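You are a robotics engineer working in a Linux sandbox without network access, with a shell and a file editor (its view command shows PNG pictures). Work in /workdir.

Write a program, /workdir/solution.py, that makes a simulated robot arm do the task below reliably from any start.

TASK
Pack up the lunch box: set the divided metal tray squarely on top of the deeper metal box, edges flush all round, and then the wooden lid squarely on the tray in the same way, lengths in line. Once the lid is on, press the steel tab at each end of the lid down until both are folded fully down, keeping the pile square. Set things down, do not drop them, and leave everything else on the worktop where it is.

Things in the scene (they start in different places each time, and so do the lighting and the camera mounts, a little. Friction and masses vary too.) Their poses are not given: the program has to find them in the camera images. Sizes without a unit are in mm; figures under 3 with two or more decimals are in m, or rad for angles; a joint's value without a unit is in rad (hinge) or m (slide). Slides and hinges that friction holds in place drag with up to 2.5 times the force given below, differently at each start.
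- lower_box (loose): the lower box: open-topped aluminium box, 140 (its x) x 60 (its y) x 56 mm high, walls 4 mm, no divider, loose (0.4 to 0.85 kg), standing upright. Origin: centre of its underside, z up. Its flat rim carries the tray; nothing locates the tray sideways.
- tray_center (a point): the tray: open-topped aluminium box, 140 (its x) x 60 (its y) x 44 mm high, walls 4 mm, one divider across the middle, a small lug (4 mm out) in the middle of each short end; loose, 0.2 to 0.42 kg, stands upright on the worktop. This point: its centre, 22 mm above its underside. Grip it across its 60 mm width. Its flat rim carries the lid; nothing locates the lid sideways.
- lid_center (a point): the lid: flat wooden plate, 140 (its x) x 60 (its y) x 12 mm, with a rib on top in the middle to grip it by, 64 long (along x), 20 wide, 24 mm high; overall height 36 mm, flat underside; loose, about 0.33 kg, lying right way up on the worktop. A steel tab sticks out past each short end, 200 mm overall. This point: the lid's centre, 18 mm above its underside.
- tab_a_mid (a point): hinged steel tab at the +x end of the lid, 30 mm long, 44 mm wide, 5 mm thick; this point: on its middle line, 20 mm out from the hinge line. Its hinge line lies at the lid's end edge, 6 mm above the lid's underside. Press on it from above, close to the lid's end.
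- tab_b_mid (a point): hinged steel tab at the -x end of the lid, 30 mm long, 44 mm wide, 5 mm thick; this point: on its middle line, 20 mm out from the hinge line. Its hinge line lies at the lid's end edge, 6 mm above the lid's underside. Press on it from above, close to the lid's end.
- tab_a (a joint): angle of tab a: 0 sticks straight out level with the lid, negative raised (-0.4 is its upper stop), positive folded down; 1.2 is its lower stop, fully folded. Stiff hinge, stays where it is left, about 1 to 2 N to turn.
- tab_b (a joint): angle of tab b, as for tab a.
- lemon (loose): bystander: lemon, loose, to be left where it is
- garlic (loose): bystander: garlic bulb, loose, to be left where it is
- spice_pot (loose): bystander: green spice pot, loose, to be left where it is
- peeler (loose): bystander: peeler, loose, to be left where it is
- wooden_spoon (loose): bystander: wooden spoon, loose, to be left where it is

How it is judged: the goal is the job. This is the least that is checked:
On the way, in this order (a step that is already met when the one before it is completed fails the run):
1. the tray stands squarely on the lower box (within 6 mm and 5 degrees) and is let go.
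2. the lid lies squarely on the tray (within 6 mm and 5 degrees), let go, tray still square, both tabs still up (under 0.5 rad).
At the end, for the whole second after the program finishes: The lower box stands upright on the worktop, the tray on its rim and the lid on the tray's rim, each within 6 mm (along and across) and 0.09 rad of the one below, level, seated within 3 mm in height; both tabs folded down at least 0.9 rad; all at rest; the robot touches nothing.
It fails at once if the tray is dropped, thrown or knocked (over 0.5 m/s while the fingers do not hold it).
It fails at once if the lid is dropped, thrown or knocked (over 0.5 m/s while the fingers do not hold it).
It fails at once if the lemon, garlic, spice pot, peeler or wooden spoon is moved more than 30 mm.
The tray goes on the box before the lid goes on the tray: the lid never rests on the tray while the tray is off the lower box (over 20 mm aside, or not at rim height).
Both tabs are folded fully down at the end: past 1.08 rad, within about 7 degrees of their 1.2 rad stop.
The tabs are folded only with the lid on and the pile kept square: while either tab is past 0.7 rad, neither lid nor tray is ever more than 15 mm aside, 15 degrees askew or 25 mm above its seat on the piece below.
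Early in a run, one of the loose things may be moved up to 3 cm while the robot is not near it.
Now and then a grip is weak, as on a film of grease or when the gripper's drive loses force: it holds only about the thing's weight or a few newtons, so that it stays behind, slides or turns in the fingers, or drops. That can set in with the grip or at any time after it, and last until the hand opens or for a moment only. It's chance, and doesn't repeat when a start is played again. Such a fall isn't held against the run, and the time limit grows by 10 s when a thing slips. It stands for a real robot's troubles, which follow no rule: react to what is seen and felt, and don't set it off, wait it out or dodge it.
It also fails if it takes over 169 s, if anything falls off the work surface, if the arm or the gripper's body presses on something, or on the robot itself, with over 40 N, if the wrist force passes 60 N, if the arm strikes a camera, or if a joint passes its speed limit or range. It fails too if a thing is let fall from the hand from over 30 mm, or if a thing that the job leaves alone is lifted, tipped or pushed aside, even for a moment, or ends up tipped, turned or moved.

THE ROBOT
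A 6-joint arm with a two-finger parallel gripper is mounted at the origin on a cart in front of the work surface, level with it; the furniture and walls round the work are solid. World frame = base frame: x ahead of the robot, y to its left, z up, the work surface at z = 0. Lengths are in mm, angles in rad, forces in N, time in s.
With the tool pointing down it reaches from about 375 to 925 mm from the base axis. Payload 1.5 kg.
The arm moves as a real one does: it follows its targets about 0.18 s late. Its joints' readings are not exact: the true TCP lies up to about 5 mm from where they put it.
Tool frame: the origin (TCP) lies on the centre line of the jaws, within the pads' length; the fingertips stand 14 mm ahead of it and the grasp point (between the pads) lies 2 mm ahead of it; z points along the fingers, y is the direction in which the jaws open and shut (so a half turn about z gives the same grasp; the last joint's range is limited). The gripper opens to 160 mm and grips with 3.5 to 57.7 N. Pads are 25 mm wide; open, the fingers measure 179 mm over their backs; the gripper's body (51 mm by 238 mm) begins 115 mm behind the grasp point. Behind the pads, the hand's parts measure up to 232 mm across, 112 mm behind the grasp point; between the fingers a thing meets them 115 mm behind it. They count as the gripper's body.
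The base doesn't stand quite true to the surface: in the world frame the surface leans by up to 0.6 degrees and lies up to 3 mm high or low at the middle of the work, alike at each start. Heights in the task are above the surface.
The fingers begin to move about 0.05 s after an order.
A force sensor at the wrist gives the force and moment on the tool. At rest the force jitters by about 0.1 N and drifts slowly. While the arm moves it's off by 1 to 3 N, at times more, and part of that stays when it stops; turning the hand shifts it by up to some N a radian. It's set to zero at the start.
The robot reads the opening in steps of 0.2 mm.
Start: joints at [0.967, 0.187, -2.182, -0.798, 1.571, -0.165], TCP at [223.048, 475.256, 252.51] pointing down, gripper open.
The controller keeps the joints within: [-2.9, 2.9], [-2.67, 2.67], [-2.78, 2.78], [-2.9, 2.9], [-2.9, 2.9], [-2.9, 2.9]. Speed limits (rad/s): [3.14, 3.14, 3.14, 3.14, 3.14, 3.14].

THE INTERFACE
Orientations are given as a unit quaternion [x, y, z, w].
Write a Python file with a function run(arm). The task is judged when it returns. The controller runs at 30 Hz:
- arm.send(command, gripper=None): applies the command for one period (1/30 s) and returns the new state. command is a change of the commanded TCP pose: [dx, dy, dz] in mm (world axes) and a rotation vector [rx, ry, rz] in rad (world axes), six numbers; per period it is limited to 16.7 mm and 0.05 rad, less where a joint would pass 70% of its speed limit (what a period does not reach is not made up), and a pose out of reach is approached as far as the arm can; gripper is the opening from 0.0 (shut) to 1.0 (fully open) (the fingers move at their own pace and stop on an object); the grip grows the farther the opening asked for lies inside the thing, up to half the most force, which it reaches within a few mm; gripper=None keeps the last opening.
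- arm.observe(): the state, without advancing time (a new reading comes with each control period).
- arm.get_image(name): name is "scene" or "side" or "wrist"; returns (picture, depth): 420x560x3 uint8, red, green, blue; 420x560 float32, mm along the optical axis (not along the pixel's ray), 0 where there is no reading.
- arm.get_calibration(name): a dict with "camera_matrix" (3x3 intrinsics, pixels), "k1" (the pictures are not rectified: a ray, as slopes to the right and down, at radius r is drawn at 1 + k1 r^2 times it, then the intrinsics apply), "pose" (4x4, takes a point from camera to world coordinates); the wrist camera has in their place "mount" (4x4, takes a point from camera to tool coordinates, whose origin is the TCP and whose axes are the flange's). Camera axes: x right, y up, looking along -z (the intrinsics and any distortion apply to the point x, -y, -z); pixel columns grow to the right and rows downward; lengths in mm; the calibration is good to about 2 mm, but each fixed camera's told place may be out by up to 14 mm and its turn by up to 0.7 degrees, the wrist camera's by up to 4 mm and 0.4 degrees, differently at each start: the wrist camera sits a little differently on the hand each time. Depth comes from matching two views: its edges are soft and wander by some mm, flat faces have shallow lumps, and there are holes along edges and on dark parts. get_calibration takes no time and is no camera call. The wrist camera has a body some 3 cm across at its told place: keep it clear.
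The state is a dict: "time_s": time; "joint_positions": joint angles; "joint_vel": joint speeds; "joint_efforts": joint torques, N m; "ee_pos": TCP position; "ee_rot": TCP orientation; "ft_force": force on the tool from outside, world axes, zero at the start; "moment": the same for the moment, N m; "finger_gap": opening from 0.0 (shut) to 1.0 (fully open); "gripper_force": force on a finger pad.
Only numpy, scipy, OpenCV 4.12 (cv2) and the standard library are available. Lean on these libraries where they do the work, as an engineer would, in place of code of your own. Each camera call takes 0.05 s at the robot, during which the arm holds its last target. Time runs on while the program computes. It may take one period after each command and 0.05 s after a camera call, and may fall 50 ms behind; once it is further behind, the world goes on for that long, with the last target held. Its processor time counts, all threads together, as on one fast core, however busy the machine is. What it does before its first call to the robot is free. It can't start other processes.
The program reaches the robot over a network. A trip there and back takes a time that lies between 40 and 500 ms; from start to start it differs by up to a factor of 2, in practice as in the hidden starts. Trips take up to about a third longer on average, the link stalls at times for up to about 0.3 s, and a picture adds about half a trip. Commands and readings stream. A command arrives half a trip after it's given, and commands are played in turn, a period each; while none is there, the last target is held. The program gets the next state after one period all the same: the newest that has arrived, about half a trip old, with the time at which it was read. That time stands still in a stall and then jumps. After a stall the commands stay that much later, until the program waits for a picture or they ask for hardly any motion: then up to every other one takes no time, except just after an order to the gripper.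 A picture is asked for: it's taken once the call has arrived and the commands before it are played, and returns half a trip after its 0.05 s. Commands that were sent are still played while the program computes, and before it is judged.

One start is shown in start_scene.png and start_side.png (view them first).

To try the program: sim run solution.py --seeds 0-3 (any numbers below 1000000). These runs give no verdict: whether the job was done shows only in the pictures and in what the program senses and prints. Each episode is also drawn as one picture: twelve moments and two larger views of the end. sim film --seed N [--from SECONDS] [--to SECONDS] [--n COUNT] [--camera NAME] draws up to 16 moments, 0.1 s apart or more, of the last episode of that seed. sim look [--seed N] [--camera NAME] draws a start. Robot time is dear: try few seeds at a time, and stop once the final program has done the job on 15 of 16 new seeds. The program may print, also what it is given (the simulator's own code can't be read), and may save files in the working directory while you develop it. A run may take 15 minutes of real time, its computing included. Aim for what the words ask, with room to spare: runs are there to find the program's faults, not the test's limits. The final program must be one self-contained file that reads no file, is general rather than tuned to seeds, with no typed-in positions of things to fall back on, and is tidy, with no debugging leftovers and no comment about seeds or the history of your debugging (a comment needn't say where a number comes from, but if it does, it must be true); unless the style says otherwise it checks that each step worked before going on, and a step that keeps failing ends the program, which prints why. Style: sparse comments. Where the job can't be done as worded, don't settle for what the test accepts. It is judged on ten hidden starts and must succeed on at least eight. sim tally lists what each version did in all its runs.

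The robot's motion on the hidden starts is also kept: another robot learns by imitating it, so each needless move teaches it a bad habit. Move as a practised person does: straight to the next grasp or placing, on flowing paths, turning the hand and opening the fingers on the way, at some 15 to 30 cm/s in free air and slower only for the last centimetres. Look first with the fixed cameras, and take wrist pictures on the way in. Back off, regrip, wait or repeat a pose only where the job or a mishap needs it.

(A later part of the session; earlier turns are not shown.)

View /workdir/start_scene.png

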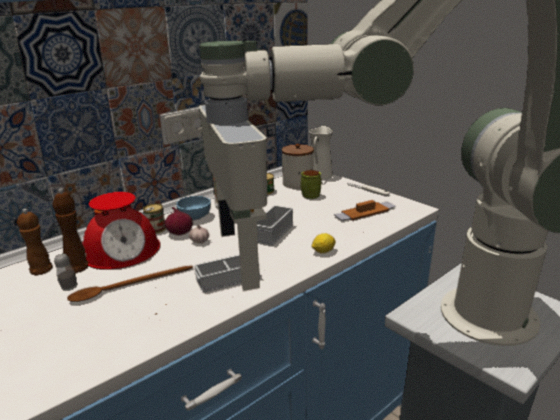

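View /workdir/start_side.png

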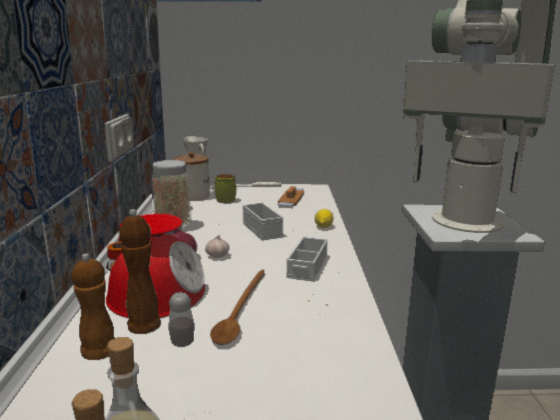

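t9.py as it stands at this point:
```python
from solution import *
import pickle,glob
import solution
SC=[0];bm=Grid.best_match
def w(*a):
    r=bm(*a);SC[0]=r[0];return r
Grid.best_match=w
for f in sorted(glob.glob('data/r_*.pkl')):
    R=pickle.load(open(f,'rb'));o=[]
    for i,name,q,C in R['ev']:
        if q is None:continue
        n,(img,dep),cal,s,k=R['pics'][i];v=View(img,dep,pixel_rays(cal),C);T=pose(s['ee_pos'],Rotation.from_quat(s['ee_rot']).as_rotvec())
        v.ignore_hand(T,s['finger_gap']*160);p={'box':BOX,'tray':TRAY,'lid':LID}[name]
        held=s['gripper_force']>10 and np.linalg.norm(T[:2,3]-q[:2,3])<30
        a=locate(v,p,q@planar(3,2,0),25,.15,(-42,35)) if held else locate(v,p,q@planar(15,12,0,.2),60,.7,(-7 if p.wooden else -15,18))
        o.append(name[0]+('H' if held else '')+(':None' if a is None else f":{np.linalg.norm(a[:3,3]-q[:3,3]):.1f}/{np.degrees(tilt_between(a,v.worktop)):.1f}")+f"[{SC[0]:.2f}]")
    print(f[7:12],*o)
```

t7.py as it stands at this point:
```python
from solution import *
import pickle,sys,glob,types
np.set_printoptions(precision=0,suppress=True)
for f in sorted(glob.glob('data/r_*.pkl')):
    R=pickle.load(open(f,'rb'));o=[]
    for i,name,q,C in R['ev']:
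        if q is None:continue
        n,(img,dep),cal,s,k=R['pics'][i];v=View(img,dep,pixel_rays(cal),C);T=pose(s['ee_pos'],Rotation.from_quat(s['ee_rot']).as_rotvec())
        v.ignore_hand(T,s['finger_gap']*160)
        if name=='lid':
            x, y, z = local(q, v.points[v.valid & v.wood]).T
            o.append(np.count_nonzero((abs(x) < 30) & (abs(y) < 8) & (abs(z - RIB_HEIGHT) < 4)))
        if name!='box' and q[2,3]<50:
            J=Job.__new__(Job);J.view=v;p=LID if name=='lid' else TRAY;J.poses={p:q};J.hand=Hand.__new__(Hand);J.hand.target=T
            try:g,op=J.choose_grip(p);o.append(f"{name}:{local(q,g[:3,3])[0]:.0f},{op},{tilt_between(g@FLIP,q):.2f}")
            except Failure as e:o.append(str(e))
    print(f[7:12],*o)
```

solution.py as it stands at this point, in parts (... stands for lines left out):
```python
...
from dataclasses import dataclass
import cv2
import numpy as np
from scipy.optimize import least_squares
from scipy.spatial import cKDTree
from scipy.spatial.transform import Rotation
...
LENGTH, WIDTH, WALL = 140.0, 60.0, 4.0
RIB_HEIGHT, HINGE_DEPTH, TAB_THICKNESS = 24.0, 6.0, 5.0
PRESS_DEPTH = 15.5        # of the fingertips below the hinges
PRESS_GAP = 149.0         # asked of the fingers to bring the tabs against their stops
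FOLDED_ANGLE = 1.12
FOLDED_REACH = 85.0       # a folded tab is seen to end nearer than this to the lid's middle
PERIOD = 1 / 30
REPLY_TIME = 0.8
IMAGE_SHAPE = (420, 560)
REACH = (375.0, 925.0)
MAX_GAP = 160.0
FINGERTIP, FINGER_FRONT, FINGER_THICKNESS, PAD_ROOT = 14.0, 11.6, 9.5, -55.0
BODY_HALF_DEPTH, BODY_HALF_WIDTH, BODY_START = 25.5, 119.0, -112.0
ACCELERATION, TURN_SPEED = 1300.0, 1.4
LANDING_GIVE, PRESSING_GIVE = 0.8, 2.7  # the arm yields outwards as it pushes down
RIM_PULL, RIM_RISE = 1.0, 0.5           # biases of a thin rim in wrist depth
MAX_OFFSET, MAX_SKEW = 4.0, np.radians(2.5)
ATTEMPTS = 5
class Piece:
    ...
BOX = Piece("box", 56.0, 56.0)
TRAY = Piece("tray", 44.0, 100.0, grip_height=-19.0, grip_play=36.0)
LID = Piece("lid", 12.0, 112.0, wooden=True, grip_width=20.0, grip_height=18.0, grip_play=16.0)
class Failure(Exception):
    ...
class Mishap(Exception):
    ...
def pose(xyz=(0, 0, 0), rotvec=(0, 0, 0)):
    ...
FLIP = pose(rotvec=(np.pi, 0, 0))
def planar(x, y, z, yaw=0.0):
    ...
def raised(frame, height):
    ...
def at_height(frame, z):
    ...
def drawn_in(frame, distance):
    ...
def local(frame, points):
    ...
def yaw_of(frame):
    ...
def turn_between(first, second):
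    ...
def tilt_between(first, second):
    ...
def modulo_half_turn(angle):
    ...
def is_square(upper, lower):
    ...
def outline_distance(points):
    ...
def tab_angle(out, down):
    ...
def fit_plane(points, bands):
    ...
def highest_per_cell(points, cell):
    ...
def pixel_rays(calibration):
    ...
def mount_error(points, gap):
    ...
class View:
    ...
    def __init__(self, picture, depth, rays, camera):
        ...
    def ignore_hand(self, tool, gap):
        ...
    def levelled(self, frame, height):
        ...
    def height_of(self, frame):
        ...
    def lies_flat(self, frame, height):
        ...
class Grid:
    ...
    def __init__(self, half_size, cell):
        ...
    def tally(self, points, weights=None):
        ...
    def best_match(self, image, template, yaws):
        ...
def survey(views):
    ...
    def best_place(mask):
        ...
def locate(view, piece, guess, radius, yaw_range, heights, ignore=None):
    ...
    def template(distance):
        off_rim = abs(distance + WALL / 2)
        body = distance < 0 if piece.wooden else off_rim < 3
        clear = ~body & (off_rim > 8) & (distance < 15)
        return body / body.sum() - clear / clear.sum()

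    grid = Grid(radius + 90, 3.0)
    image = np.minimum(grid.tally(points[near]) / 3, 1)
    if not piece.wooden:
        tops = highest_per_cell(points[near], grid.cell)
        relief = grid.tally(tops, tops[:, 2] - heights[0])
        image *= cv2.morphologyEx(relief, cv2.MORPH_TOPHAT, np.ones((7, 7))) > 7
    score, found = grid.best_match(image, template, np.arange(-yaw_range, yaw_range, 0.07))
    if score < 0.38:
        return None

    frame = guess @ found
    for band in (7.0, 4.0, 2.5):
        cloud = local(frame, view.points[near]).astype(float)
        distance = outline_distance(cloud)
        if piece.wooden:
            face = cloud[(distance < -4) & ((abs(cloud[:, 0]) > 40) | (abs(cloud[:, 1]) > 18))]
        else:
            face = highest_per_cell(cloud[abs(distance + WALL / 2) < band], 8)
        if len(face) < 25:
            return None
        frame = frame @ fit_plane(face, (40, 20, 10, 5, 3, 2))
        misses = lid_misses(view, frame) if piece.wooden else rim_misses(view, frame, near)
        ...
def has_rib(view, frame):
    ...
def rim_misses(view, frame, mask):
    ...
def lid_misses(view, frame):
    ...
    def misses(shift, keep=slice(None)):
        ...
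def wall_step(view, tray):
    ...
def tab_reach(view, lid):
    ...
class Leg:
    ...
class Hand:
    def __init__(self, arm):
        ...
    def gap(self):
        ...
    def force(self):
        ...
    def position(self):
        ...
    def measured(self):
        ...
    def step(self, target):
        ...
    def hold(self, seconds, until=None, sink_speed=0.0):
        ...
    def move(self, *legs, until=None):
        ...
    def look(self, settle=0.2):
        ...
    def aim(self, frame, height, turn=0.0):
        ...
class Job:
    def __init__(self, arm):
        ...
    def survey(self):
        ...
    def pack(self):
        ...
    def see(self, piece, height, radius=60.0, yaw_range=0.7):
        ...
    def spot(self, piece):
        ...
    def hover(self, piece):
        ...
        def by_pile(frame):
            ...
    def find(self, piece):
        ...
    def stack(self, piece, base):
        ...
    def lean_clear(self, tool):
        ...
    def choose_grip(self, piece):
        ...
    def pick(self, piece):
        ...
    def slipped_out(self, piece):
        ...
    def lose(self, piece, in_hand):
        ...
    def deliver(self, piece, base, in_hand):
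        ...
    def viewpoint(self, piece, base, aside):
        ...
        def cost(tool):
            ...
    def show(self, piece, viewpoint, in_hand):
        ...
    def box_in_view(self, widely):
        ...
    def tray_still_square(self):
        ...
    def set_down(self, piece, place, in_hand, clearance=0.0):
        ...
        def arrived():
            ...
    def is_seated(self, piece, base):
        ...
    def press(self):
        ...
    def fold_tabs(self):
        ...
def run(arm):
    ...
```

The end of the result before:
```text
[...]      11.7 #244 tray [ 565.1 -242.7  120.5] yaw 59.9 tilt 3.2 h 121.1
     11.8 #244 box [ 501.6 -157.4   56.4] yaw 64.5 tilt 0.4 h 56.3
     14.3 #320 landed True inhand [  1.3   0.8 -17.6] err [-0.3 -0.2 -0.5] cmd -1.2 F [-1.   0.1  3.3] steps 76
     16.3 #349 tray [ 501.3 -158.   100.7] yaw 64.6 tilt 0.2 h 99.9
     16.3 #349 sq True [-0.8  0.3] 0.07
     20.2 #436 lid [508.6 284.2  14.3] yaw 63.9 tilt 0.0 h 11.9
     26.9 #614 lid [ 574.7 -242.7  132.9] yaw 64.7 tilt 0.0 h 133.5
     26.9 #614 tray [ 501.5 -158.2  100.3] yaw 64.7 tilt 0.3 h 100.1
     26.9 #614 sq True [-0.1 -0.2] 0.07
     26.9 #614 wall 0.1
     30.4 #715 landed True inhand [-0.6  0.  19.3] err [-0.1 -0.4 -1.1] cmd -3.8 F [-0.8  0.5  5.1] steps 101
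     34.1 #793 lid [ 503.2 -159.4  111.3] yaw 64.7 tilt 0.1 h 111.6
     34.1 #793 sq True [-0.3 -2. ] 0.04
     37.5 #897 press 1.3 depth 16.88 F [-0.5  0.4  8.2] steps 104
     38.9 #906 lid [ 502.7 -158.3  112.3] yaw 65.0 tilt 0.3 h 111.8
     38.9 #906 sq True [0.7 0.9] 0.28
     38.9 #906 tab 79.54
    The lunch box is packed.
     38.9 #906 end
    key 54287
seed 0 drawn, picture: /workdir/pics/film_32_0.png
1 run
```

```bash
cd /workdir; python3 - <<'E'
s=open('solution.py').read()
def rep(a,b):
    global s
    assert s.count(a)==1,a
    s=s.replace(a,b)
rep('''        frame = frame @ fit_plane(face, (40, 20, 10, 5, 3, 2))
''','''        planes = [fit_plane(face, bands) for bands in ((3, 2, 2), (40, 20, 10, 5, 3, 2))]
        frame = frame @ max(planes, key=lambda plane: np.count_nonzero(abs(local(plane, face)[:, 2]) < 1.2))
''')
open('solution.py','w').write(s)
E
python3 t9.py | grep -o -E "^[0-9]+|[tl]H:[^[]*|b:[^[]*|None" | tr '\n' ' '; cat solution.py
```

```text
54236 tH:0.8/0.0 b:1.1/0.3 lH:0.1/0.3 54253 tH:0.0/0.6 b:0.2/0.4 lH:0.0/0.2 54271 tH:0.3/1.4 b:0.0/0.3 lH:0.1/0.3 54287 tH:0.0/3.2 b:0.0/0.4 lH:0.0/0.0 54545 tH:0.0/0.1 b:0.0/0.1 lH:0.0/7.1 lH:0.0/0.4 54790 tH:0.3/0.4 b:3.8/0.4 tH:0.4/0.4 b:0.0/0.3 tH:0.3/0.5 b:0.0/0.2 lH:0.0/0.1 tH:0.2/0.1 b:0.0/0.3 lH:0.1/0.1 lH:0.0/0.1 54940 tH:1.0/0.1 b:1.1/0.2 lH:0.0/0.1 55101 tH:0.1/0.3 b:0.0/0.2 lH:0.0/0.1 55684 tH:0.4/0.6 b:0.6/0.4 lH:0.1/0.4 56017 tH:0.3/0.1 b:0.1/0.2 lH:0.0/0.1 56075 b:1.1/0.1 tH:0.9/0.3 lH:1.9/0.3 56306 tH:0.2/0.3 b:0.6/0.5 lH:0.0/0.1 56727 tH:5.3/5.2 b:0.6/0.7 lH:0.0/0.1 56803 tH:0.9/0.3 b:1.0/0.2 lH:0.0/0.2 56921 tH:0.2/0.4 b:0.0/0.3 lH:0.1/0.1 56998 tH:0.2/0.1 b:0.1/0.3 lH:0.0/0.2 57463 tH:0.0/0.3 b:0.0/0.3 lH:0.1/0.2 57489 tH:0.0/0.1 b:0.1/0.1 lH:0.0/0.1 57649 tH:0.0/0.5 b:0.1/0.2 lH:0.1/0.1 """Pack the lunch box: tray on the box, lid on the tray, both tabs folded down.

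The fixed cameras give rough places, and wrist pictures on the way in give exact ones. A carried
piece is seen in the same picture as the one it goes on. The tabs are pressed together, one under
each fingertip of the open hand, so that their sideways pushes cancel and the pile stays square.
"""
from dataclasses import dataclass

import cv2
import numpy as np
from scipy.optimize import least_squares
from scipy.spatial import cKDTree
from scipy.spatial.transform import Rotation

cv2.setNumThreads(1)

LENGTH, WIDTH, WALL = 140.0, 60.0, 4.0
RIB_HEIGHT, HINGE_DEPTH, TAB_THICKNESS = 24.0, 6.0, 5.0
PRESS_DEPTH = 15.5        # of the fingertips below the hinges
PRESS_GAP = 149.0         # asked of the fingers to bring the tabs against their stops
FOLDED_ANGLE = 1.12
FOLDED_REACH = 85.0       # a folded tab is seen to end nearer than this to the lid's middle

PERIOD = 1 / 30
REPLY_TIME = 0.8
IMAGE_SHAPE = (420, 560)
REACH = (375.0, 925.0)
MAX_GAP = 160.0
FINGERTIP, FINGER_FRONT, FINGER_THICKNESS, PAD_ROOT = 14.0, 11.6, 9.5, -55.0
BODY_HALF_DEPTH, BODY_HALF_WIDTH, BODY_START = 25.5, 119.0, -112.0
ACCELERATION, TURN_SPEED = 1300.0, 1.4
LANDING_GIVE, PRESSING_GIVE = 0.8, 2.7  # the arm yields outwards as it pushes down
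RIM_PULL, RIM_RISE = 1.0, 0.5           # biases of a thin rim in wrist depth

MAX_OFFSET, MAX_SKEW = 4.0, np.radians(2.5)
ATTEMPTS = 5


@dataclass(frozen=True)
class Piece:
    name: str
    height: float             # underside to the rim, or to the top of the lid's plate
    stacked_height: float
    wooden: bool = False
    grip_width: float = WIDTH
    grip_height: float = 0.0  # of the TCP above the top face
    grip_play: float = 0.0    # how far the grip may shift along the piece


BOX = Piece("box", 56.0, 56.0)
TRAY = Piece("tray", 44.0, 100.0, grip_height=-19.0, grip_play=36.0)
LID = Piece("lid", 12.0, 112.0, wooden=True, grip_width=20.0, grip_height=18.0, grip_play=16.0)


class Failure(Exception):
    """The job cannot go on."""


class Mishap(Exception):
    """A step went wrong in a way that another try may mend."""


# Geometry. Poses are 4x4 matrices; a piece's frame lies in the middle of its top face.

def pose(xyz=(0, 0, 0), rotvec=(0, 0, 0)):
    matrix = np.eye(4)
    matrix[:3, :3] = Rotation.from_rotvec(rotvec).as_matrix()
    matrix[:3, 3] = xyz
    return matrix


FLIP = pose(rotvec=(np.pi, 0, 0))


def planar(x, y, z, yaw=0.0):
    return pose((x, y, z), (0, 0, yaw))


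def raised(frame, height):
    return planar(0, 0, height) @ frame


def at_height(frame, z):
    return raised(frame, z - frame[2, 3])


def drawn_in(frame, distance):
    """The frame shifted towards the robot's base."""
    return planar(*(-distance * frame[:2, 3] / np.linalg.norm(frame[:2, 3])), 0) @ frame


def local(frame, points):
    frame = frame.astype(points.dtype)
    return (points - frame[:3, 3]) @ frame[:3, :3]


def yaw_of(frame):
    return np.arctan2(frame[1, 0], frame[0, 0])


def turn_between(first, second):
    return Rotation.from_matrix(second[:3, :3] @ first[:3, :3].T).as_rotvec()


def tilt_between(first, second):
    return np.arccos(min(1.0, first[:3, 2] @ second[:3, 2]))


def modulo_half_turn(angle):
    return (angle + np.pi / 2) % np.pi - np.pi / 2


def is_square(upper, lower):
    relative = np.linalg.inv(lower) @ upper
    return abs(relative[:2, 3]).max() < MAX_OFFSET and abs(modulo_half_turn(yaw_of(relative))) < MAX_SKEW


def outline_distance(points):
    """Signed distance from the outline that all three pieces share, negative inside."""
    return np.maximum(abs(points[..., 0]) - LENGTH / 2, abs(points[..., 1]) - WIDTH / 2)


def tab_angle(out, down):
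    """Angle of a tab whose upper face passes through a point out from and below its hinge."""
    return np.arctan2(down, out) + np.arcsin(min(1.0, TAB_THICKNESS / 2 / np.hypot(out, down)))


def fit_plane(points, bands):
    """Frame on the plane through the points, over the origin; outliers go band by band."""
    terms = np.c_[points[:, :2], np.ones(len(points))]
    plane = np.array([0, 0, np.median(points[:, 2])])
    for band in bands:
        near = abs(terms @ plane - points[:, 2]) < band
        plane = np.linalg.lstsq(terms[near], points[near, 2], rcond=None)[0]
    return pose((0, 0, plane[2]), (np.arctan(plane[1]), -np.arctan(plane[0]), 0))


def highest_per_cell(points, cell):
    points = points[np.argsort(-points[:, 2])]
    return points[np.unique(np.floor(points[:, :2] / cell) @ [1, 1000], return_index=True)[1]]


# Vision

def pixel_rays(calibration):
    rows, columns = np.indices(IMAGE_SHAPE, np.float32)
    slopes = cv2.undistortPoints(np.dstack([columns, rows]).reshape(-1, 1, 2),
                                 np.asarray(calibration["camera_matrix"], float),
                                 np.array([calibration["k1"], 0, 0, 0])).reshape(*IMAGE_SHAPE, 2)
    return np.dstack([slopes[..., 0], -slopes[..., 1], -np.ones(IMAGE_SHAPE, np.float32)])


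def mount_error(points, gap):
    """Error of the wrist camera's told place, from the fingers it sees (in the tool frame)."""
    x, y, z = points.T
    fingers = points[(z > PAD_ROOT - 10) & (z < -5) & (abs(x) < 20) & (abs(abs(y) - gap / 2) < 15)]
    errors = []
    for side in (-1, 1):
        x, y, z = fingers[side * fingers[:, 1] > 0].T
        if len(x) < 300:
            raise Failure("the wrist camera does not see the fingers")
        front = np.percentile(x, 80)
        inner = abs(x - front + 10) < 7
        pad = np.median(y[inner & (z > PAD_ROOT + 10)])
        ledge = z[inner & (abs(side * (y - pad) - 1.5) < 0.6) & (z < PAD_ROOT + 10)]
        errors.append((front - FINGER_FRONT, pad, np.median(ledge) - PAD_ROOT if len(ledge) else 0))
    return np.mean(errors, axis=0)


class View:
    """One picture as world points, with the worktop's plane."""

    def __init__(self, picture, depth, rays, camera):
        self.picture, self.depth = picture, depth
        self.origin = camera[:3, 3]
        self.rays = rays @ camera[:3, :3].T.astype(np.float32)
        self.points = self.rays * depth[..., None] + self.origin.astype(np.float32)
        self.valid = depth > 0
        red, green, blue = channels = cv2.split(cv2.GaussianBlur(picture.astype(np.float32), (3, 3), 0))
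        self.wood = (red > 1.25 * green) & (red < 2.8 * green) & (red > 1.6 * blue)
        self.grey = np.max(channels, axis=0) < 1.4 * np.min(channels, axis=0)
        sample = self.points[::4, ::4][self.valid[::4, ::4]]
        reach = np.hypot(sample[:, 0], sample[:, 1])
        sample = sample[(abs(sample[:, 2]) < 35) & (reach > REACH[0]) & (reach < REACH[1])]
        self.worktop = fit_plane(sample, (15, 8, 4, 3))

    def ignore_hand(self, tool, gap):
        x, y, z = np.moveaxis(local(tool, self.points), -1, 0)
        fingers = (abs(x) < FINGER_FRONT + 4) & (abs(abs(y) - gap / 2 - 6) < 9) & (z < FINGERTIP + 2)
        hand = self.valid & (fingers | (z < PAD_ROOT))
        self.valid &= cv2.dilate(hand.astype(np.uint8), np.ones((9, 9))) == 0

    def levelled(self, frame, height):
        """The frame set level with the worktop, at a height above it."""
        x, y, _ = local(self.worktop, frame[:3, 3])
        return self.worktop @ planar(x, y, height, yaw_of(frame))

    def height_of(self, frame):
        return local(self.worktop, frame[:3, 3])[2]

    def lies_flat(self, frame, height):
        return abs(self.height_of(frame) - height) < 3.5 and tilt_between(frame, self.worktop) < 0.06


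class Grid:
    """A square raster seen from above, in which to find the pieces' outline."""

    def __init__(self, half_size, cell):
        self.cell = cell
        self.count = 2 * int(half_size / cell)

    def tally(self, points, weights=None):
        edge = self.count * self.cell / 2
        counts = np.histogram2d(points[:, 0], points[:, 1], self.count, [[-edge, edge]] * 2, weights=weights)
        return counts[0].astype(np.float32)

    def best_match(self, image, template, yaws):
        """Score and pose at which template(distance from the outline) fits best."""
        steps = np.arange(-int(96 / self.cell), int(96 / self.cell) + 1) * self.cell
        cells = np.dstack(np.meshgrid(steps, steps, [0.0], indexing="ij"))
        best = (-np.inf, None)
        for yaw in yaws:
            kernel = template(outline_distance(local(planar(0, 0, 0, yaw), cells))).astype(np.float32)
            _, score, _, (column, row) = cv2.minMaxLoc(
                cv2.filter2D(image, -1, kernel, borderType=cv2.BORDER_CONSTANT))
            if score > best[0]:
                x, y = (np.array([row, column]) - (self.count - 1) / 2) * self.cell
                best = (score, planar(x, y, 0, yaw))
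        return best


def survey(views):
    """From the fixed cameras: the pieces' rough poses, points on other things, the front edge's x."""
    centre = planar(np.mean(REACH), 0, 0)
    clouds, fronts = [], []
    for view in views:
        points, colours = local(view.worktop, view.points[view.valid]), view.picture[view.valid]
        reach = np.hypot(points[:, 0], points[:, 1])
        around = (reach > REACH[0] - 50) & (reach < REACH[1])
        flat = around & (abs(points[:, 2]) < 3)
        fronts.append(np.percentile(points[flat, 0], 1))
        darker = colours.sum(axis=1) < 0.88 * np.median(colours[flat].sum(axis=1))
        area = (view.depth[view.valid] / 1000) ** 2
        keep = around & darker & (points[:, 2] > 5) & (points[:, 2] < 160)
        clouds.append(np.c_[local(centre, points), area, view.wood[view.valid], view.grey[view.valid]][keep])
    cloud = np.vstack(clouds)
    points, z, area, wood, metal = cloud[:, :3], cloud[:, 2], cloud[:, 3], cloud[:, 4] > 0, cloud[:, 5] > 0
    grid = Grid(600, 6.0)
    tall = cv2.dilate(grid.tally(points[~wood & (z > 75)], area[~wood & (z > 75)]), np.ones((5, 5)))

    def best_place(mask):
        image = np.sqrt(grid.tally(points[mask], area[mask])) - np.sqrt(tall)
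        _, found = grid.best_match(image, lambda distance: np.clip(1 - distance / 8, 0, 1),
                                   np.radians(np.arange(0, 180, 7.5)))
        return found, outline_distance(local(found, points))

    lid, distance = best_place(wood & (z < 45))
    others = distance > 45
    metal &= (z > 20) & (z < 70)
    boxes = []
    for _ in range(2):
        found, distance = best_place(metal)
        heights = z[metal & (distance < 8)]
        if len(heights) < 50:
            raise Failure("the fixed cameras do not show both the box and the tray")
        boxes.append((np.percentile(heights, 90), found))
        metal &= distance > 25
        others &= distance > 25
    (_, tray), (_, box) = sorted(boxes, key=lambda entry: entry[0])

    poses = {piece: centre @ raised(found, piece.height) for piece, found in ((BOX, box), (TRAY, tray), (LID, lid))}
    clutter = points[others & (z > 8)]
    sample = highest_per_cell(clutter, 8)
    dense = cKDTree(clutter).query_ball_point(sample, 12, return_length=True) > 15
    return poses, sample[dense] + centre[:3, 3], max(fronts)


def locate(view, piece, guess, radius, yaw_range, heights, ignore=None):
    """Pose of a piece's top face near the guess, in a wrist view; None if it is not there."""
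    points = local(guess, view.points)
    near = view.valid & (view.wood if piece.wooden else view.grey)
    near &= (np.maximum(abs(points[..., 0]), abs(points[..., 1])) < radius + 90)
    near &= (points[..., 2] > heights[0]) & (points[..., 2] < heights[1])
    if ignore is not None:
        other = local(ignore, view.points)
        near &= (outline_distance(other) > 5) | (other[..., 2] > 5)

    def template(distance):
        off_rim = abs(distance + WALL / 2)
        body = distance < 0 if piece.wooden else off_rim < 3
        clear = ~body & (off_rim > 8) & (distance < 15)
        return body / body.sum() - clear / clear.sum()

    grid = Grid(radius + 90, 3.0)
    image = np.minimum(grid.tally(points[near]) / 3, 1)
    if not piece.wooden:
        tops = highest_per_cell(points[near], grid.cell)
        relief = grid.tally(tops, tops[:, 2] - heights[0])
        image *= cv2.morphologyEx(relief, cv2.MORPH_TOPHAT, np.ones((7, 7))) > 7
    score, found = grid.best_match(image, template, np.arange(-yaw_range, yaw_range, 0.07))
    if score < 0.38:
        return None

    frame = guess @ found
    for band in (7.0, 4.0, 2.5):
        cloud = local(frame, view.points[near]).astype(float)
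        distance = outline_distance(cloud)
        if piece.wooden:
            face = cloud[(distance < -4) & ((abs(cloud[:, 0]) > 40) | (abs(cloud[:, 1]) > 18))]
        else:
            face = highest_per_cell(cloud[abs(distance + WALL / 2) < band], 8)
        if len(face) < 25:
            return None
        planes = [fit_plane(face, bands) for bands in ((3, 2, 2), (40, 20, 10, 5, 3, 2))]
        frame = frame @ max(planes, key=lambda plane: np.count_nonzero(abs(local(plane, face)[:, 2]) < 1.2))
        misses = lid_misses(view, frame) if piece.wooden else rim_misses(view, frame, near)
        if len(misses(np.eye(4))) < 150:
            return None
        fit = least_squares(lambda p: misses(planar(p[0], p[1], 0, p[2] / 50)) + p[3], np.zeros(4),
                            loss="soft_l1", xtol=1e-3, ftol=1e-4)
        frame = frame @ planar(fit.x[0], fit.x[1], 0, fit.x[2] / 50)
    if abs(fit.x[3]) > 2.5 or (piece.wooden and not has_rib(view, frame)):
        return None
    return frame if piece.wooden else frame @ planar(0, 0, -RIM_RISE)


def has_rib(view, frame):
    x, y, z = local(frame, view.points[view.valid & view.wood]).T
    return np.count_nonzero((abs(x) < 30) & (abs(y) < 8) & (abs(z - RIB_HEIGHT) < 4)) > 100


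def rim_misses(view, frame, mask):
    """Distances of the rim's points from its middle line, as a function of a shift of the frame."""
    points = local(frame, view.points[mask]).astype(float)
    points = points[(abs(points[:, 2] + 1) < 3) & (abs(outline_distance(points) + WALL / 2) < 7)]
    origin = local(frame, view.origin)
    # Soft depth edges draw a rim towards the side on which its wall is seen.
    points[:, :2] += RIM_PULL * np.tanh((points[:, :2] - origin[:2]) / origin[2] / 0.3)
< truncated lines 339-457 >
...ettle=0.2):
        self.hold(settle)
        picture, depth = self.arm.get_image("wrist")
        self.state = self.arm.observe()
        self.target = self.measured()
        if not self.calibrated:
            seen = local(np.linalg.inv(self.mount), (self.rays * depth[..., None])[depth > 0])
            self.mount = pose(-mount_error(seen, self.gap)) @ self.mount
            self.calibrated = True
        view = View(picture, depth, self.rays, self.target @ self.mount)
        view.ignore_hand(self.target, self.gap)
        return view

    def aim(self, frame, height, turn=0.0):
        """Tool pose pointing down at a frame, by the half turn that suits the wrist."""
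        bearing = np.arctan2(frame[1, 3], frame[0, 3])
        now = (yaw_of(self.target) - bearing + np.pi) % (2 * np.pi) - np.pi
        choices = modulo_half_turn(yaw_of(frame) + turn - bearing) + np.pi * np.array([-1, 0, 1])
        twist = min(choices[abs(choices) < 2.6], key=lambda choice: abs(choice - now) + 0.3 * abs(choice))
        half_turns = round((bearing + twist - yaw_of(frame) - turn) / np.pi)
        return frame @ planar(0, 0, height, turn + half_turns * np.pi) @ FLIP


# The job

class Job:
    def __init__(self, arm):
        self.arm = arm
        self.hand = Hand(arm)
        self.poses, self.clutter, self.front_edge = self.survey()
        self.lid_home = None
        self.view = None

    def survey(self):
        views = []
        for name in ("scene", "side"):
            calibration = self.arm.get_calibration(name)
            views.append(View(*self.arm.get_image(name), pixel_rays(calibration),
                              np.asarray(calibration["pose"], float)))
        return survey(views)

    def pack(self):
        for _ in range(ATTEMPTS):
            self.stack(TRAY, BOX)
            if self.stack(LID, TRAY):
                return self.fold_tabs()
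        raise Failure("the tray does not stay on the box")

    def see(self, piece, height, radius=60.0, yaw_range=0.7):
        """Find a piece in the last picture near where it is expected; True if it lies flat there."""
        guess = self.view.levelled(self.poses[piece], height)
        found = locate(self.view, piece, guess, radius, yaw_range, (-7 if piece.wooden else -15, 18))
        if found is None or not self.view.lies_flat(found, height):
            return False
        self.poses[piece] = self.view.levelled(found, height)
        return True

    def spot(self, piece):
        """Find a piece anywhere in the last picture, however it has come to rest."""
        guess = self.view.levelled(self.poses[piece], piece.height)
        search = (self.view, piece, guess, 150, np.pi / 2, (-7 if piece.wooden else -20, 120))
        found = locate(*search, ignore=self.poses[BOX])
        if found is not None and piece is TRAY and self.view.lies_flat(found, BOX.height):
            self.poses[BOX] = found
            found = locate(*search, ignore=found)
        if found is None or tilt_between(found, self.view.worktop) > 0.6:
            return False
        if tilt_between(found, self.view.worktop) < 0.04:
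            found = self.view.levelled(found, self.view.height_of(found))
        self.poses[piece] = found
        return True

    def hover(self, piece):
        """Go over where a piece is thought to be, opening the fingers, and take a picture."""
        hand, guess, opening = self.hand, self.poses[piece], piece.grip_width + 44

        def by_pile(frame):
            return np.linalg.norm(frame[:2, 3] - self.poses[BOX][:2, 3]) < 170

        legs = [Leg(hand.aim(planar(*guess[:2, 3], 0, yaw_of(guess)), 185 if by_pile(guess) else 130), gap=opening)]
        clear = 160 if by_pile(hand.target) else 100
        if hand.target[2, 3] < clear - 5:
            legs.insert(0, Leg(at_height(hand.target, clear), overlap=0.3, gap=opening))
        hand.move(*legs)
        self.view = hand.look()

    def find(self, piece):
        """Picture a piece from above; if it is not there, ask the fixed cameras again."""
        self.hover(piece)
        if self.see(piece, piece.height) or self.spot(piece):
            return
        self.poses[piece] = self.survey()[0][piece]
        self.hover(piece)
        if not self.spot(piece):
            raise Failure(f"the {piece.name} is nowhere to be seen the right way up")

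    def stack(self, piece, base):
        """Set a piece on its base; False if the tray must first be set right again."""
        self.find(piece)
        if piece is LID and self.lid_home is None:
            self.lid_home = self.poses[LID]
        for _ in range(ATTEMPTS):
            try:
                if not self.deliver(piece, base, self.pick(piece)):
                    return False
                if self.is_seated(piece, base):
                    return True
                print(f"The {piece.name} is not square on the {base.name}.")
                if not self.spot(piece):
                    self.find(piece)
            except Mishap as mishap:
                print(f"The {piece.name} {mishap}.")
                self.find(piece)
        raise Failure(f"the {piece.name} is still not on the {base.name} after {ATTEMPTS} tries")

    def lean_clear(self, tool):
        """The tool pose, leaned aside if something tall stands in the way of the hand's body."""
        view = self.view
        smooth = cv2.morphologyEx(view.depth, cv2.MORPH_GRADIENT, np.ones((3, 3))) < 15
        tall = view.points[view.valid & smooth & (view.points[..., 2] > tool[2, 3] + 80)]
        for lean in (0, 0.07, -0.07, 0.14, -0.14):
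            leaned = tool @ pose(rotvec=(lean, 0, 0))
            x, y, z = local(leaned, tall).T
            inside = (abs(x) < BODY_HALF_DEPTH + 4) & (abs(y) < BODY_HALF_WIDTH + 4) & (z < BODY_START)
            if np.count_nonzero(inside) < 40:
                return leaned
        raise Failure("there is no room for the hand")

    def choose_grip(self, piece):
        """Tool pose and opening, as central and wide as the things beside the piece allow."""
        view = self.view
        centred = self.hand.aim(self.poses[piece], piece.grip_height)
        heights = np.where(view.valid, view.points[..., 2], -np.inf).astype(np.float32)
        tops = view.valid & (heights > cv2.dilate(heights, np.ones((5, 5))) - 4)
        x, y, z = local(centred, view.points[tops]).T
        beside = (z < FINGERTIP - 2) & (abs(y) > piece.grip_width / 2 + 5)
        x, y = x[beside], abs(y[beside])
        for shift in piece.grip_play * np.array([0, -0.5, 0.5, -1, 1]):
            for opening in piece.grip_width + np.array([30, 18, 10]):
                inside = (abs(x - shift) < FINGER_FRONT + 3) & (y < opening / 2 + FINGER_THICKNESS + 2)
                if np.count_nonzero(inside) < 25:
                    return self.lean_clear(centred @ planar(shift, 0, 0)), opening
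        raise Failure(f"there is no room for the fingers beside the {piece.name}")

    def pick(self, piece):
        """Grip a piece; returns its pose in the tool frame."""
        hand = self.hand
        grip, opening = self.choose_grip(piece)
        above = grip @ planar(0, 0, grip[2, 3] - hand.target[2, 3])
        hand.move(Leg(above, overlap=0.4, gap=opening), Leg(grip, speed=200))
        hand.hold(0.15)
        for _ in range(2):
            hand.asked_gap = piece.grip_width - 15
            if hand.hold(1.5, lambda: hand.state["gripper_force"] > 15):
                break
            hand.asked_gap = opening
            hand.hold(0.4)
        else:
            raise Mishap("could not be gripped firmly")
        if abs(hand.gap - piece.grip_width) > 4:
            raise Mishap("does not lie flat between the fingers")
        return np.linalg.inv(grip) @ self.poses[piece]

    def slipped_out(self, piece):
        return self.hand.gap < piece.grip_width - 5

    def lose(self, piece, in_hand):
        self.poses[piece] = self.hand.measured() @ in_hand
        raise Mishap("slipped out of the fingers")

    def deliver(self, piece, base, in_hand):
        """Put the held piece on its base; False if the lid had to go back to where it lay."""
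        for attempt in range(ATTEMPTS):
            in_hand = self.show(piece, self.viewpoint(piece, base, 140 if attempt else 103), in_hand)
            if base is BOX and not self.box_in_view(widely=attempt > 0):
                continue
            if base is TRAY and not self.tray_still_square():
                print("The tray has moved on the box.")
                if not self.set_down(LID, self.lid_home, in_hand, clearance=TRAY.stacked_height):
                    raise Failure("the lid could not be put back")
                return False
            if self.set_down(piece, raised(self.poses[base], piece.height), in_hand):
                return True
        raise Failure(f"the {base.name} cannot be found under the {piece.name}")

    def viewpoint(self, piece, base, aside):
        """Tool pose just beside the base: on the way, and with bare worktop under the piece."""
        hand = self.hand
        over = hand.aim(self.poses[base], piece.height + piece.grip_height + 22)
        tall = self.clutter[:, 2] > base.stacked_height

        def cost(tool):
            travel = np.linalg.norm(tool[:2, 3] - hand.position[:2]) + np.linalg.norm(tool[:2, 3] - over[:2, 3])
            crowding = np.maximum(0, 35 - outline_distance(local(tool, self.clutter)))
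            overhang = max(0, self.front_edge + 80 - tool[0, 3])
            return travel + (crowding * np.where(tall, 20, 3)).max(initial=0) + 5 * overhang

        return min((over @ planar(along, side * aside, 0) for along in (-5, -25, -45) for side in (-1, 1)), key=cost)

    def show(self, piece, viewpoint, in_hand):
        """Carry a piece to the viewpoint and take a picture; returns how it lies in the hand."""
        hand = self.hand
        rise = max(viewpoint[2, 3] - hand.target[2, 3], 15)
        if hand.move(Leg(raised(hand.target, rise), speed=240, overlap=min(0.35, rise / 200)), Leg(viewpoint),
                     until=lambda: self.slipped_out(piece)):
            self.lose(piece, in_hand)
        self.view = hand.look(settle=0.35)
        held = locate(self.view, piece, hand.target @ in_hand, 25, 0.15, (-42, 35))
        if held is None or self.slipped_out(piece):
            self.lose(piece, in_hand)
        seen = np.linalg.inv(hand.target) @ held
        if tilt_between(held, hand.target @ FLIP) > 0.03:
            return seen
        # The pads square and centre a level piece better than it can be seen.
        return planar(seen[0, 3], 0, seen[2, 3]) @ FLIP

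    def box_in_view(self, widely):
        found = self.see(BOX, BOX.height, 130, np.pi / 2) if widely else self.see(BOX, BOX.height)
        return found and abs(local(self.hand.target, self.poses[BOX][:3, 3])[1]) > 72

    def tray_still_square(self):
        as_left = self.poses[TRAY]
        return (self.see(TRAY, TRAY.stacked_height) and is_square(self.poses[TRAY], as_left)
                and wall_step(self.view, self.poses[TRAY]) < MAX_OFFSET + 0.5)

    def set_down(self, piece, place, in_hand, clearance=0.0):
        """Lower the held piece on to a place and let go; False, still holding, if it finds no rest."""
        hand = self.hand
        if place[:3, 0] @ (hand.target @ in_hand)[:3, 0] < 0:
            place = place @ planar(0, 0, 0, np.pi)
        tool = place @ np.linalg.inv(in_hand)
        hanging, rested = hand.force, False

        def arrived():
            nonlocal rested
            x, y, z = hand.position - tool[:3, 3]
            rested = np.hypot(x, y) < 6 and hand.force[2] - hanging[2] > (2.5 if z < 3 else 7)
            return rested or self.slipped_out(piece) or np.linalg.norm(hand.force - hanging) > 20

        over = raised(tool, 12 + clearance)
        legs = [Leg(over, overlap=0.25)]
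        if over[2, 3] > hand.target[2, 3] or tilt_between(hand.target, tool) > 0.05:
            legs.insert(0, Leg(at_height(hand.target, max(over[2, 3], hand.target[2, 3]) + 8), overlap=0.15))
        if clearance:
            legs.append(Leg(raised(tool, 12), overlap=0.15))
        legs.append(Leg(drawn_in(raised(tool, -1), LANDING_GIVE), speed=24))
        if not (hand.move(*legs, until=arrived) or hand.hold(REPLY_TIME, arrived)):
            hand.hold(3.0, arrived, sink_speed=3.0)
        if self.slipped_out(piece):
            self.lose(piece, in_hand)
        if rested:
            self.poses[piece] = place
            hand.asked_gap = piece.grip_width + 30
            hand.hold(0.15)
        return rested

    def is_seated(self, piece, base):
        """Back off the pile, for the lid into the pose for pressing, and check the piece."""
        hand, place = self.hand, self.poses[piece]
        legs = [Leg(at_height(hand.target, place[2, 3] + 65), speed=240, overlap=0.3)]
        if piece is LID:
            legs.append(Leg(hand.aim(place, 65, np.pi / 2), gap=MAX_GAP))
        hand.move(*legs)
        self.view = hand.look(settle=0.3)
        return self.see(piece, piece.stacked_height) and is_square(self.poses[piece], self.poses[base])

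    def press(self):
        """Fold both tabs under the open fingertips; returns the angle they were felt to reach."""
        hand = self.hand
        touch = hand.aim(self.poses[LID], FINGERTIP - HINGE_DEPTH, np.pi / 2)
        free, angle = hand.force[2], 0.0
        blocked = hand.move(Leg(at_height(touch, hand.target[2, 3]), overlap=0.2),
                            Leg(raised(touch, 2), speed=150, overlap=0.3),
                            Leg(drawn_in(raised(touch, -PRESS_DEPTH), PRESSING_GIVE), speed=35),
                            until=lambda: hand.force[2] - free > 30)
        if not blocked:
            hand.hold(0.3)
            # Closing a little seats the tabs without loading the pile; opening frees them again.
            hand.asked_gap = PRESS_GAP
            if hand.hold(1.2, lambda: hand.state["gripper_force"] > 15):
                hand.hold(0.1)
                angle = tab_angle((hand.gap - LENGTH) / 2, touch[2, 3] - hand.position[2])
            hand.asked_gap = MAX_GAP
        hand.move(Leg(raised(touch, 70), speed=160))
        return angle

    def fold_tabs(self):
        for _ in range(ATTEMPTS):
            before = self.poses[LID]
            angle = self.press()
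            self.view = self.hand.look(settle=0.3)
            if not (self.see(LID, LID.stacked_height) and is_square(self.poses[LID], before)):
                raise Failure("the lid moved while its tabs were pressed")
            if tab_reach(self.view, self.poses[LID]) < FOLDED_REACH and angle > FOLDED_ANGLE:
                return
            print("The tabs are not fully down.")
        raise Failure(f"the tabs are still not folded after {ATTEMPTS} presses")


def run(arm):
    try:
        Job(arm).pack()
    except Failure as failure:
        print(f"Stopped: {failure}.")
    else:
        print("The lunch box is packed.")
```

```bash
cd /workdir; python3 - <<'E'
s=open('solution.py').read()
def rep(a,b):
    global s
    assert s.count(a)==1,a
    s=s.replace(a,b)
rep('''        self.valid = depth > 0
''','''        self.valid = depth > 0
        heights = np.where(self.valid, self.points[..., 2], np.float32(-1e4))
        self.below_top = cv2.dilate(heights, np.ones((7, 7))) - heights
''')
rep('''        cloud = local(frame, view.points[near]).astype(float)
        distance''','''        cloud = local(frame, view.points[near if piece.wooden else near & (view.below_top < 1.2)]).astype(float)
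        distance''')
rep('''        view = self.view
        centred = self.hand.aim(self.poses[piece], piece.grip_height)
        heights = np.where(view.valid, view.points[..., 2], -np.inf).astype(np.float32)
        tops = view.valid & (heights > cv2.dilate(heights, np.ones((5, 5))) - 4)
        x, y, z = local(centred, view.points[tops]).T
''','''        view = self.view
        centred = self.hand.aim(self.poses[piece], piece.grip_height)
        x, y, z = local(centred, view.points[view.valid & (view.below_top < 5)]).T
''')
rep("if len(face) < 25:","if len(face) < 15:")
open('solution.py','w').write(s)
E
python3 t9.py | sed 's/\[[0-9.]*\]//g' | cut -c1-190; python3 t7.py | grep -o -E "(tray|lid):[^ ]*|there" | sed 's/-0,/0,/' | sort | uniq -c
```

```text
54236 t:0.8/0.4 tH:0.8/0.0 b:1.1/0.3 t:0.8/0.3 l:0.0/0.1 lH:0.1/0.3 t:1.2/0.4 l:0.0/0.1 l:0.0/0.2
54253 t:0.0/0.2 tH:0.0/0.6 b:0.1/0.3 t:0.0/0.4 l:0.0/0.1 lH:0.0/0.2 t:0.0/0.1 l:0.0/0.0 l:0.0/0.2
54271 t:0.0/0.1 t:0.0/0.4 t:0.0/0.3 tH:0.3/0.7 b:0.0/0.3 t:0.0/0.5 l:0.0/0.0 lH:0.1/0.3 t:0.0/0.3 l:0.0/0.1 l:0.0/0.2
54287 t:0.0/0.2 tH:0.1/3.6 b:0.0/0.4 t:0.0/0.2 l:0.0/0.0 lH:0.0/0.0 t:0.0/0.3 l:0.0/0.1 l:0.0/0.3
54545 t:0.0/0.4 tH:0.0/0.1 b:0.0/0.1 t:0.0/0.3 l:0.0/0.1 lH:0.0/7.1 t:0.0/0.4 l:0.0/0.1 l:0.0/0.1 lH:0.0/0.4 t:0.0/0.3 l:0.0/0.1 l:0.0/0.2
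54790 t:0.0/0.5 tH:0.2/0.4 b:3.9/0.6 tH:0.3/0.4 b:0.0/0.3 t:0.0/0.2 t:0.0/0.2 tH:0.2/0.4 b:0.0/0.3 t:0.0/0.3 l:0.0/0.1 lH:0.0/0.1 t:0.0/0.2 t:0.0/0.2 tH:0.2/0.1 b:0.0/0.3 t:0.0/0.2 l:0.0/0.1
54940 t:0.7/0.2 t:0.7/0.4 tH:1.0/0.2 b:1.1/0.2 t:0.7/0.2 l:0.0/0.0 lH:0.0/0.1 t:1.1/0.2 l:0.0/0.2 l:0.0/0.2
55101 t:0.0/0.3 tH:0.1/0.3 b:0.0/0.2 t:0.0/0.4 l:0.0/0.1 lH:0.0/0.1 t:0.0/0.4 l:0.0/0.0 l:0.0/0.3
55684 t:0.0/0.4 tH:0.3/0.4 b:0.5/0.4 t:0.0/0.3 l:0.0/0.1 lH:0.1/0.4 t:0.0/0.5 l:0.0/0.1 l:0.0/0.2
56017 t:0.0/0.4 tH:0.3/0.2 b:0.1/0.2 t:0.0/0.3 l:0.0/0.1 lH:0.0/0.1 t:0.0/0.5 l:0.0/0.1 l:0.0/0.2
56075 t:0.8/0.2 b:1.1/0.1 tH:0.9/0.3 t:0.8/0.4 l:0.7/0.0 t:1.3/0.4 lH:1.9/0.3 l:1.4/0.1
56306 t:0.0/0.4 tH:0.2/0.4 b:0.9/0.5 t:0.0/0.4 l:0.0/0.0 lH:0.0/0.1 t:0.0/0.4 l:0.0/0.1 l:0.0/0.2
56727 t:0.0/0.3 tH:0.2/0.4 b:0.3/0.3 t:0.0/0.3 l:0.0/0.1 lH:0.0/0.1 t:0.0/0.3 l:0.0/0.0 l:0.0/0.3
56803 t:0.9/0.5 tH:0.9/0.3 b:1.0/0.2 t:0.8/0.4 l:0.0/0.1 lH:0.0/0.2 t:1.1/0.4 l:0.0/0.0 l:0.0/0.3
56921 t:0.0/0.1 tH:0.2/0.4 b:0.0/0.3 t:0.0/0.4 l:0.0/0.0 l:0.0/0.1 lH:0.1/0.1 t:0.0/0.1 l:0.0/0.1 l:0.0/0.3
56998 t:0.0/0.2 tH:0.3/0.2 b:0.1/0.3 t:0.0/0.3 l:0.0/0.1 lH:0.0/0.2 t:0.0/0.3 l:0.0/0.1 l:0.0/0.4
57463 t:0.0/0.2 tH:0.0/0.3 b:0.0/0.3 t:0.0/0.5 l:0.1/0.1 lH:0.1/0.2 t:0.0/0.6 l:0.0/0.1 l:0.0/0.1
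57489 t:0.0/0.3 tH:0.0/0.1 b:0.0/0.2 t:0.0/0.2 l:0.0/0.1 lH:0.0/0.1 t:0.0/0.1 l:0.0/0.0 l:0.0/0.3
57649 t:0.0/0.2 tH:0.0/0.5 b:0.1/0.2 t:0.0/0.2 l:0.0/0.0 lH:0.1/0.1 t:0.0/0.3 l:0.0/0.1 l:0.0/0.2
     21 lid:0,50.0,0.00
     22 tray:0,90.0,0.00
```

```bash
cd /workdir; python3 - <<'E'
s=open('solution.py').read()
def rep(a,b):
    global s
    assert s.count(a)==1,a
    s=s.replace(a,b)
rep('''        held = locate(self.view, piece, hand.target @ in_hand, 25, 0.15, (-42, 35))
        if held is None or self.slipped_out(piece):
            self.lose(piece, in_hand)
''','''        if self.slipped_out(piece):
            self.lose(piece, in_hand)
        held = locate(self.view, piece, hand.target @ in_hand, 25, 0.15, (-42, 35))
        if held is None:
            self.put_aside(piece, self.view.levelled(hand.target @ in_hand, piece.height), in_hand, slow=50)
            raise Mishap("has turned in the fingers")
''')
rep('''                if not self.set_down(LID, self.lid_home, in_hand, clearance=TRAY.stacked_height):
                    raise Failure("the lid could not be put back")
''','''                self.put_aside(LID, self.lid_home, in_hand, clearance=TRAY.stacked_height)
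''')
rep("def set_down(self, piece, place, in_hand, clearance=0.0):","def set_down(self, piece, place, in_hand, clearance=0.0, slow=12.0):")
rep("raised(tool, 12 + clearance)","raised(tool, slow + clearance)")
rep("Leg(raised(tool, 12), overlap=0.15)","Leg(raised(tool, slow), overlap=0.15)")
rep("rested = np.hypot(x, y) < 6 and","rested |= np.hypot(x, y) < 6 and")
rep('''    def is_seated(''','''    def put_aside(self, piece, place, in_hand, **how):
        if not self.set_down(piece, place, in_hand, **how):
            raise Failure(f"the {piece.name} could not be set down on the worktop")

    def is_seated(''')
rep("FLIP = pose(rotvec=(np.pi, 0, 0))","FLIP = pose(rotvec=(np.pi, 0, 0))  # between a piece's frame and the tool's")
rep("REPLY_TIME = 0.8\n","REPLY_TIME = 0.8          # from a command to the reading that shows its effect\n")
open('solution.py','w').write(s)
E
awk 'length>120' solution.py; cat > inj5.py <<'E'
# injected fault: the held tray is not recognised once
DONE=set();_lo=locate
def locate(v,p,g,r,*a,**k):
    if r==25 and not DONE: DONE.add(1); return None
    return _lo(v,p,g,r,*a,**k)
E
cat solution.py devtail.py inj5.py > dev1.py; sim run dev1.py --seeds 19
```

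```text
seed 19: ran (48.58 s, 0.77 s of it while the program computed)
  peaks (forces smoothed over 0.04 s; joint_speed as a share of its limit): {'wrist_N': 9.8, 'joint_speed': 0.58}
  printed:
      6.5 #126 mount [ 0.2 -2.  -0. ]
      6.6 #126 tray [ 486.9 -157.7   43.2] yaw 91.3 tilt 0.4 h 43.7
     15.8 #379 landed True inhand [  0.   0. -19.] err [0.3 0.2 0.5] cmd -1.0 F [-0.4 -0.2  3.7] steps 130
    The tray has turned in the fingers.
     17.5 #410 tray [693.8   2.   43.6] yaw 67.7 tilt 0.4 h 43.4
     21.6 #511 tray [694.5   0.  121. ] yaw 67.1 tilt 0.2 h 119.0
     21.7 #511 box [575.3  71.7  58.1] yaw 66.5 tilt 0.2 h 56.0
     25.2 #614 landed True inhand [ -0.7   0.  -17.7] err [ 0.2 -0.5 -0.9] cmd -3.7 F [-0.6  0.1  4.9] steps 103
     26.9 #644 tray [577.3  71.  101.7] yaw 66.0 tilt 0.2 h 99.9
     26.9 #644 sq True [ 0.3 -2.1] -0.45
     29.6 #700 lid [496.7 323.9  14.5] yaw 85.5 tilt 0.2 h 12.0
     35.1 #843 lid [668.7  23.6 134.6] yaw 66.6 tilt 0.1 h 133.8
     35.2 #843 tray [577.6  71.7 100.9] yaw 66.0 tilt 0.5 h 99.9
     35.2 #843 sq True [ 0.8 -0.1] 0.0
     35.2 #843 wall 2.69
     37.7 #917 landed True inhand [-1.4  0.  19.1] err [-0.2 -0.4 -0.4] cmd -1.2 F [-0.6 -0.3  4.2] steps 74
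     41.1 #994 lid [578.   70.3 112.7] yaw 66.1 tilt 0.2 h 111.7
     41.1 #994 sq True [-1.1 -0.9] 0.08
     44.4 #1096 press 1.31 depth 16.06 F [-0.6 -0.1  8.1] steps 102
     45.6 #1105 lid [577.3  70.4 113.7] yaw 65.9 tilt 0.4 h 112.1
     45.6 #1105 sq True [-0.2  0.7] -0.14
     45.6 #1105 tab 80.08
    The lunch box is packed.
     45.6 #1105 end
    key 55323
seed 19 drawn, picture: /workdir/pics/film_33_19.png
1 run
```

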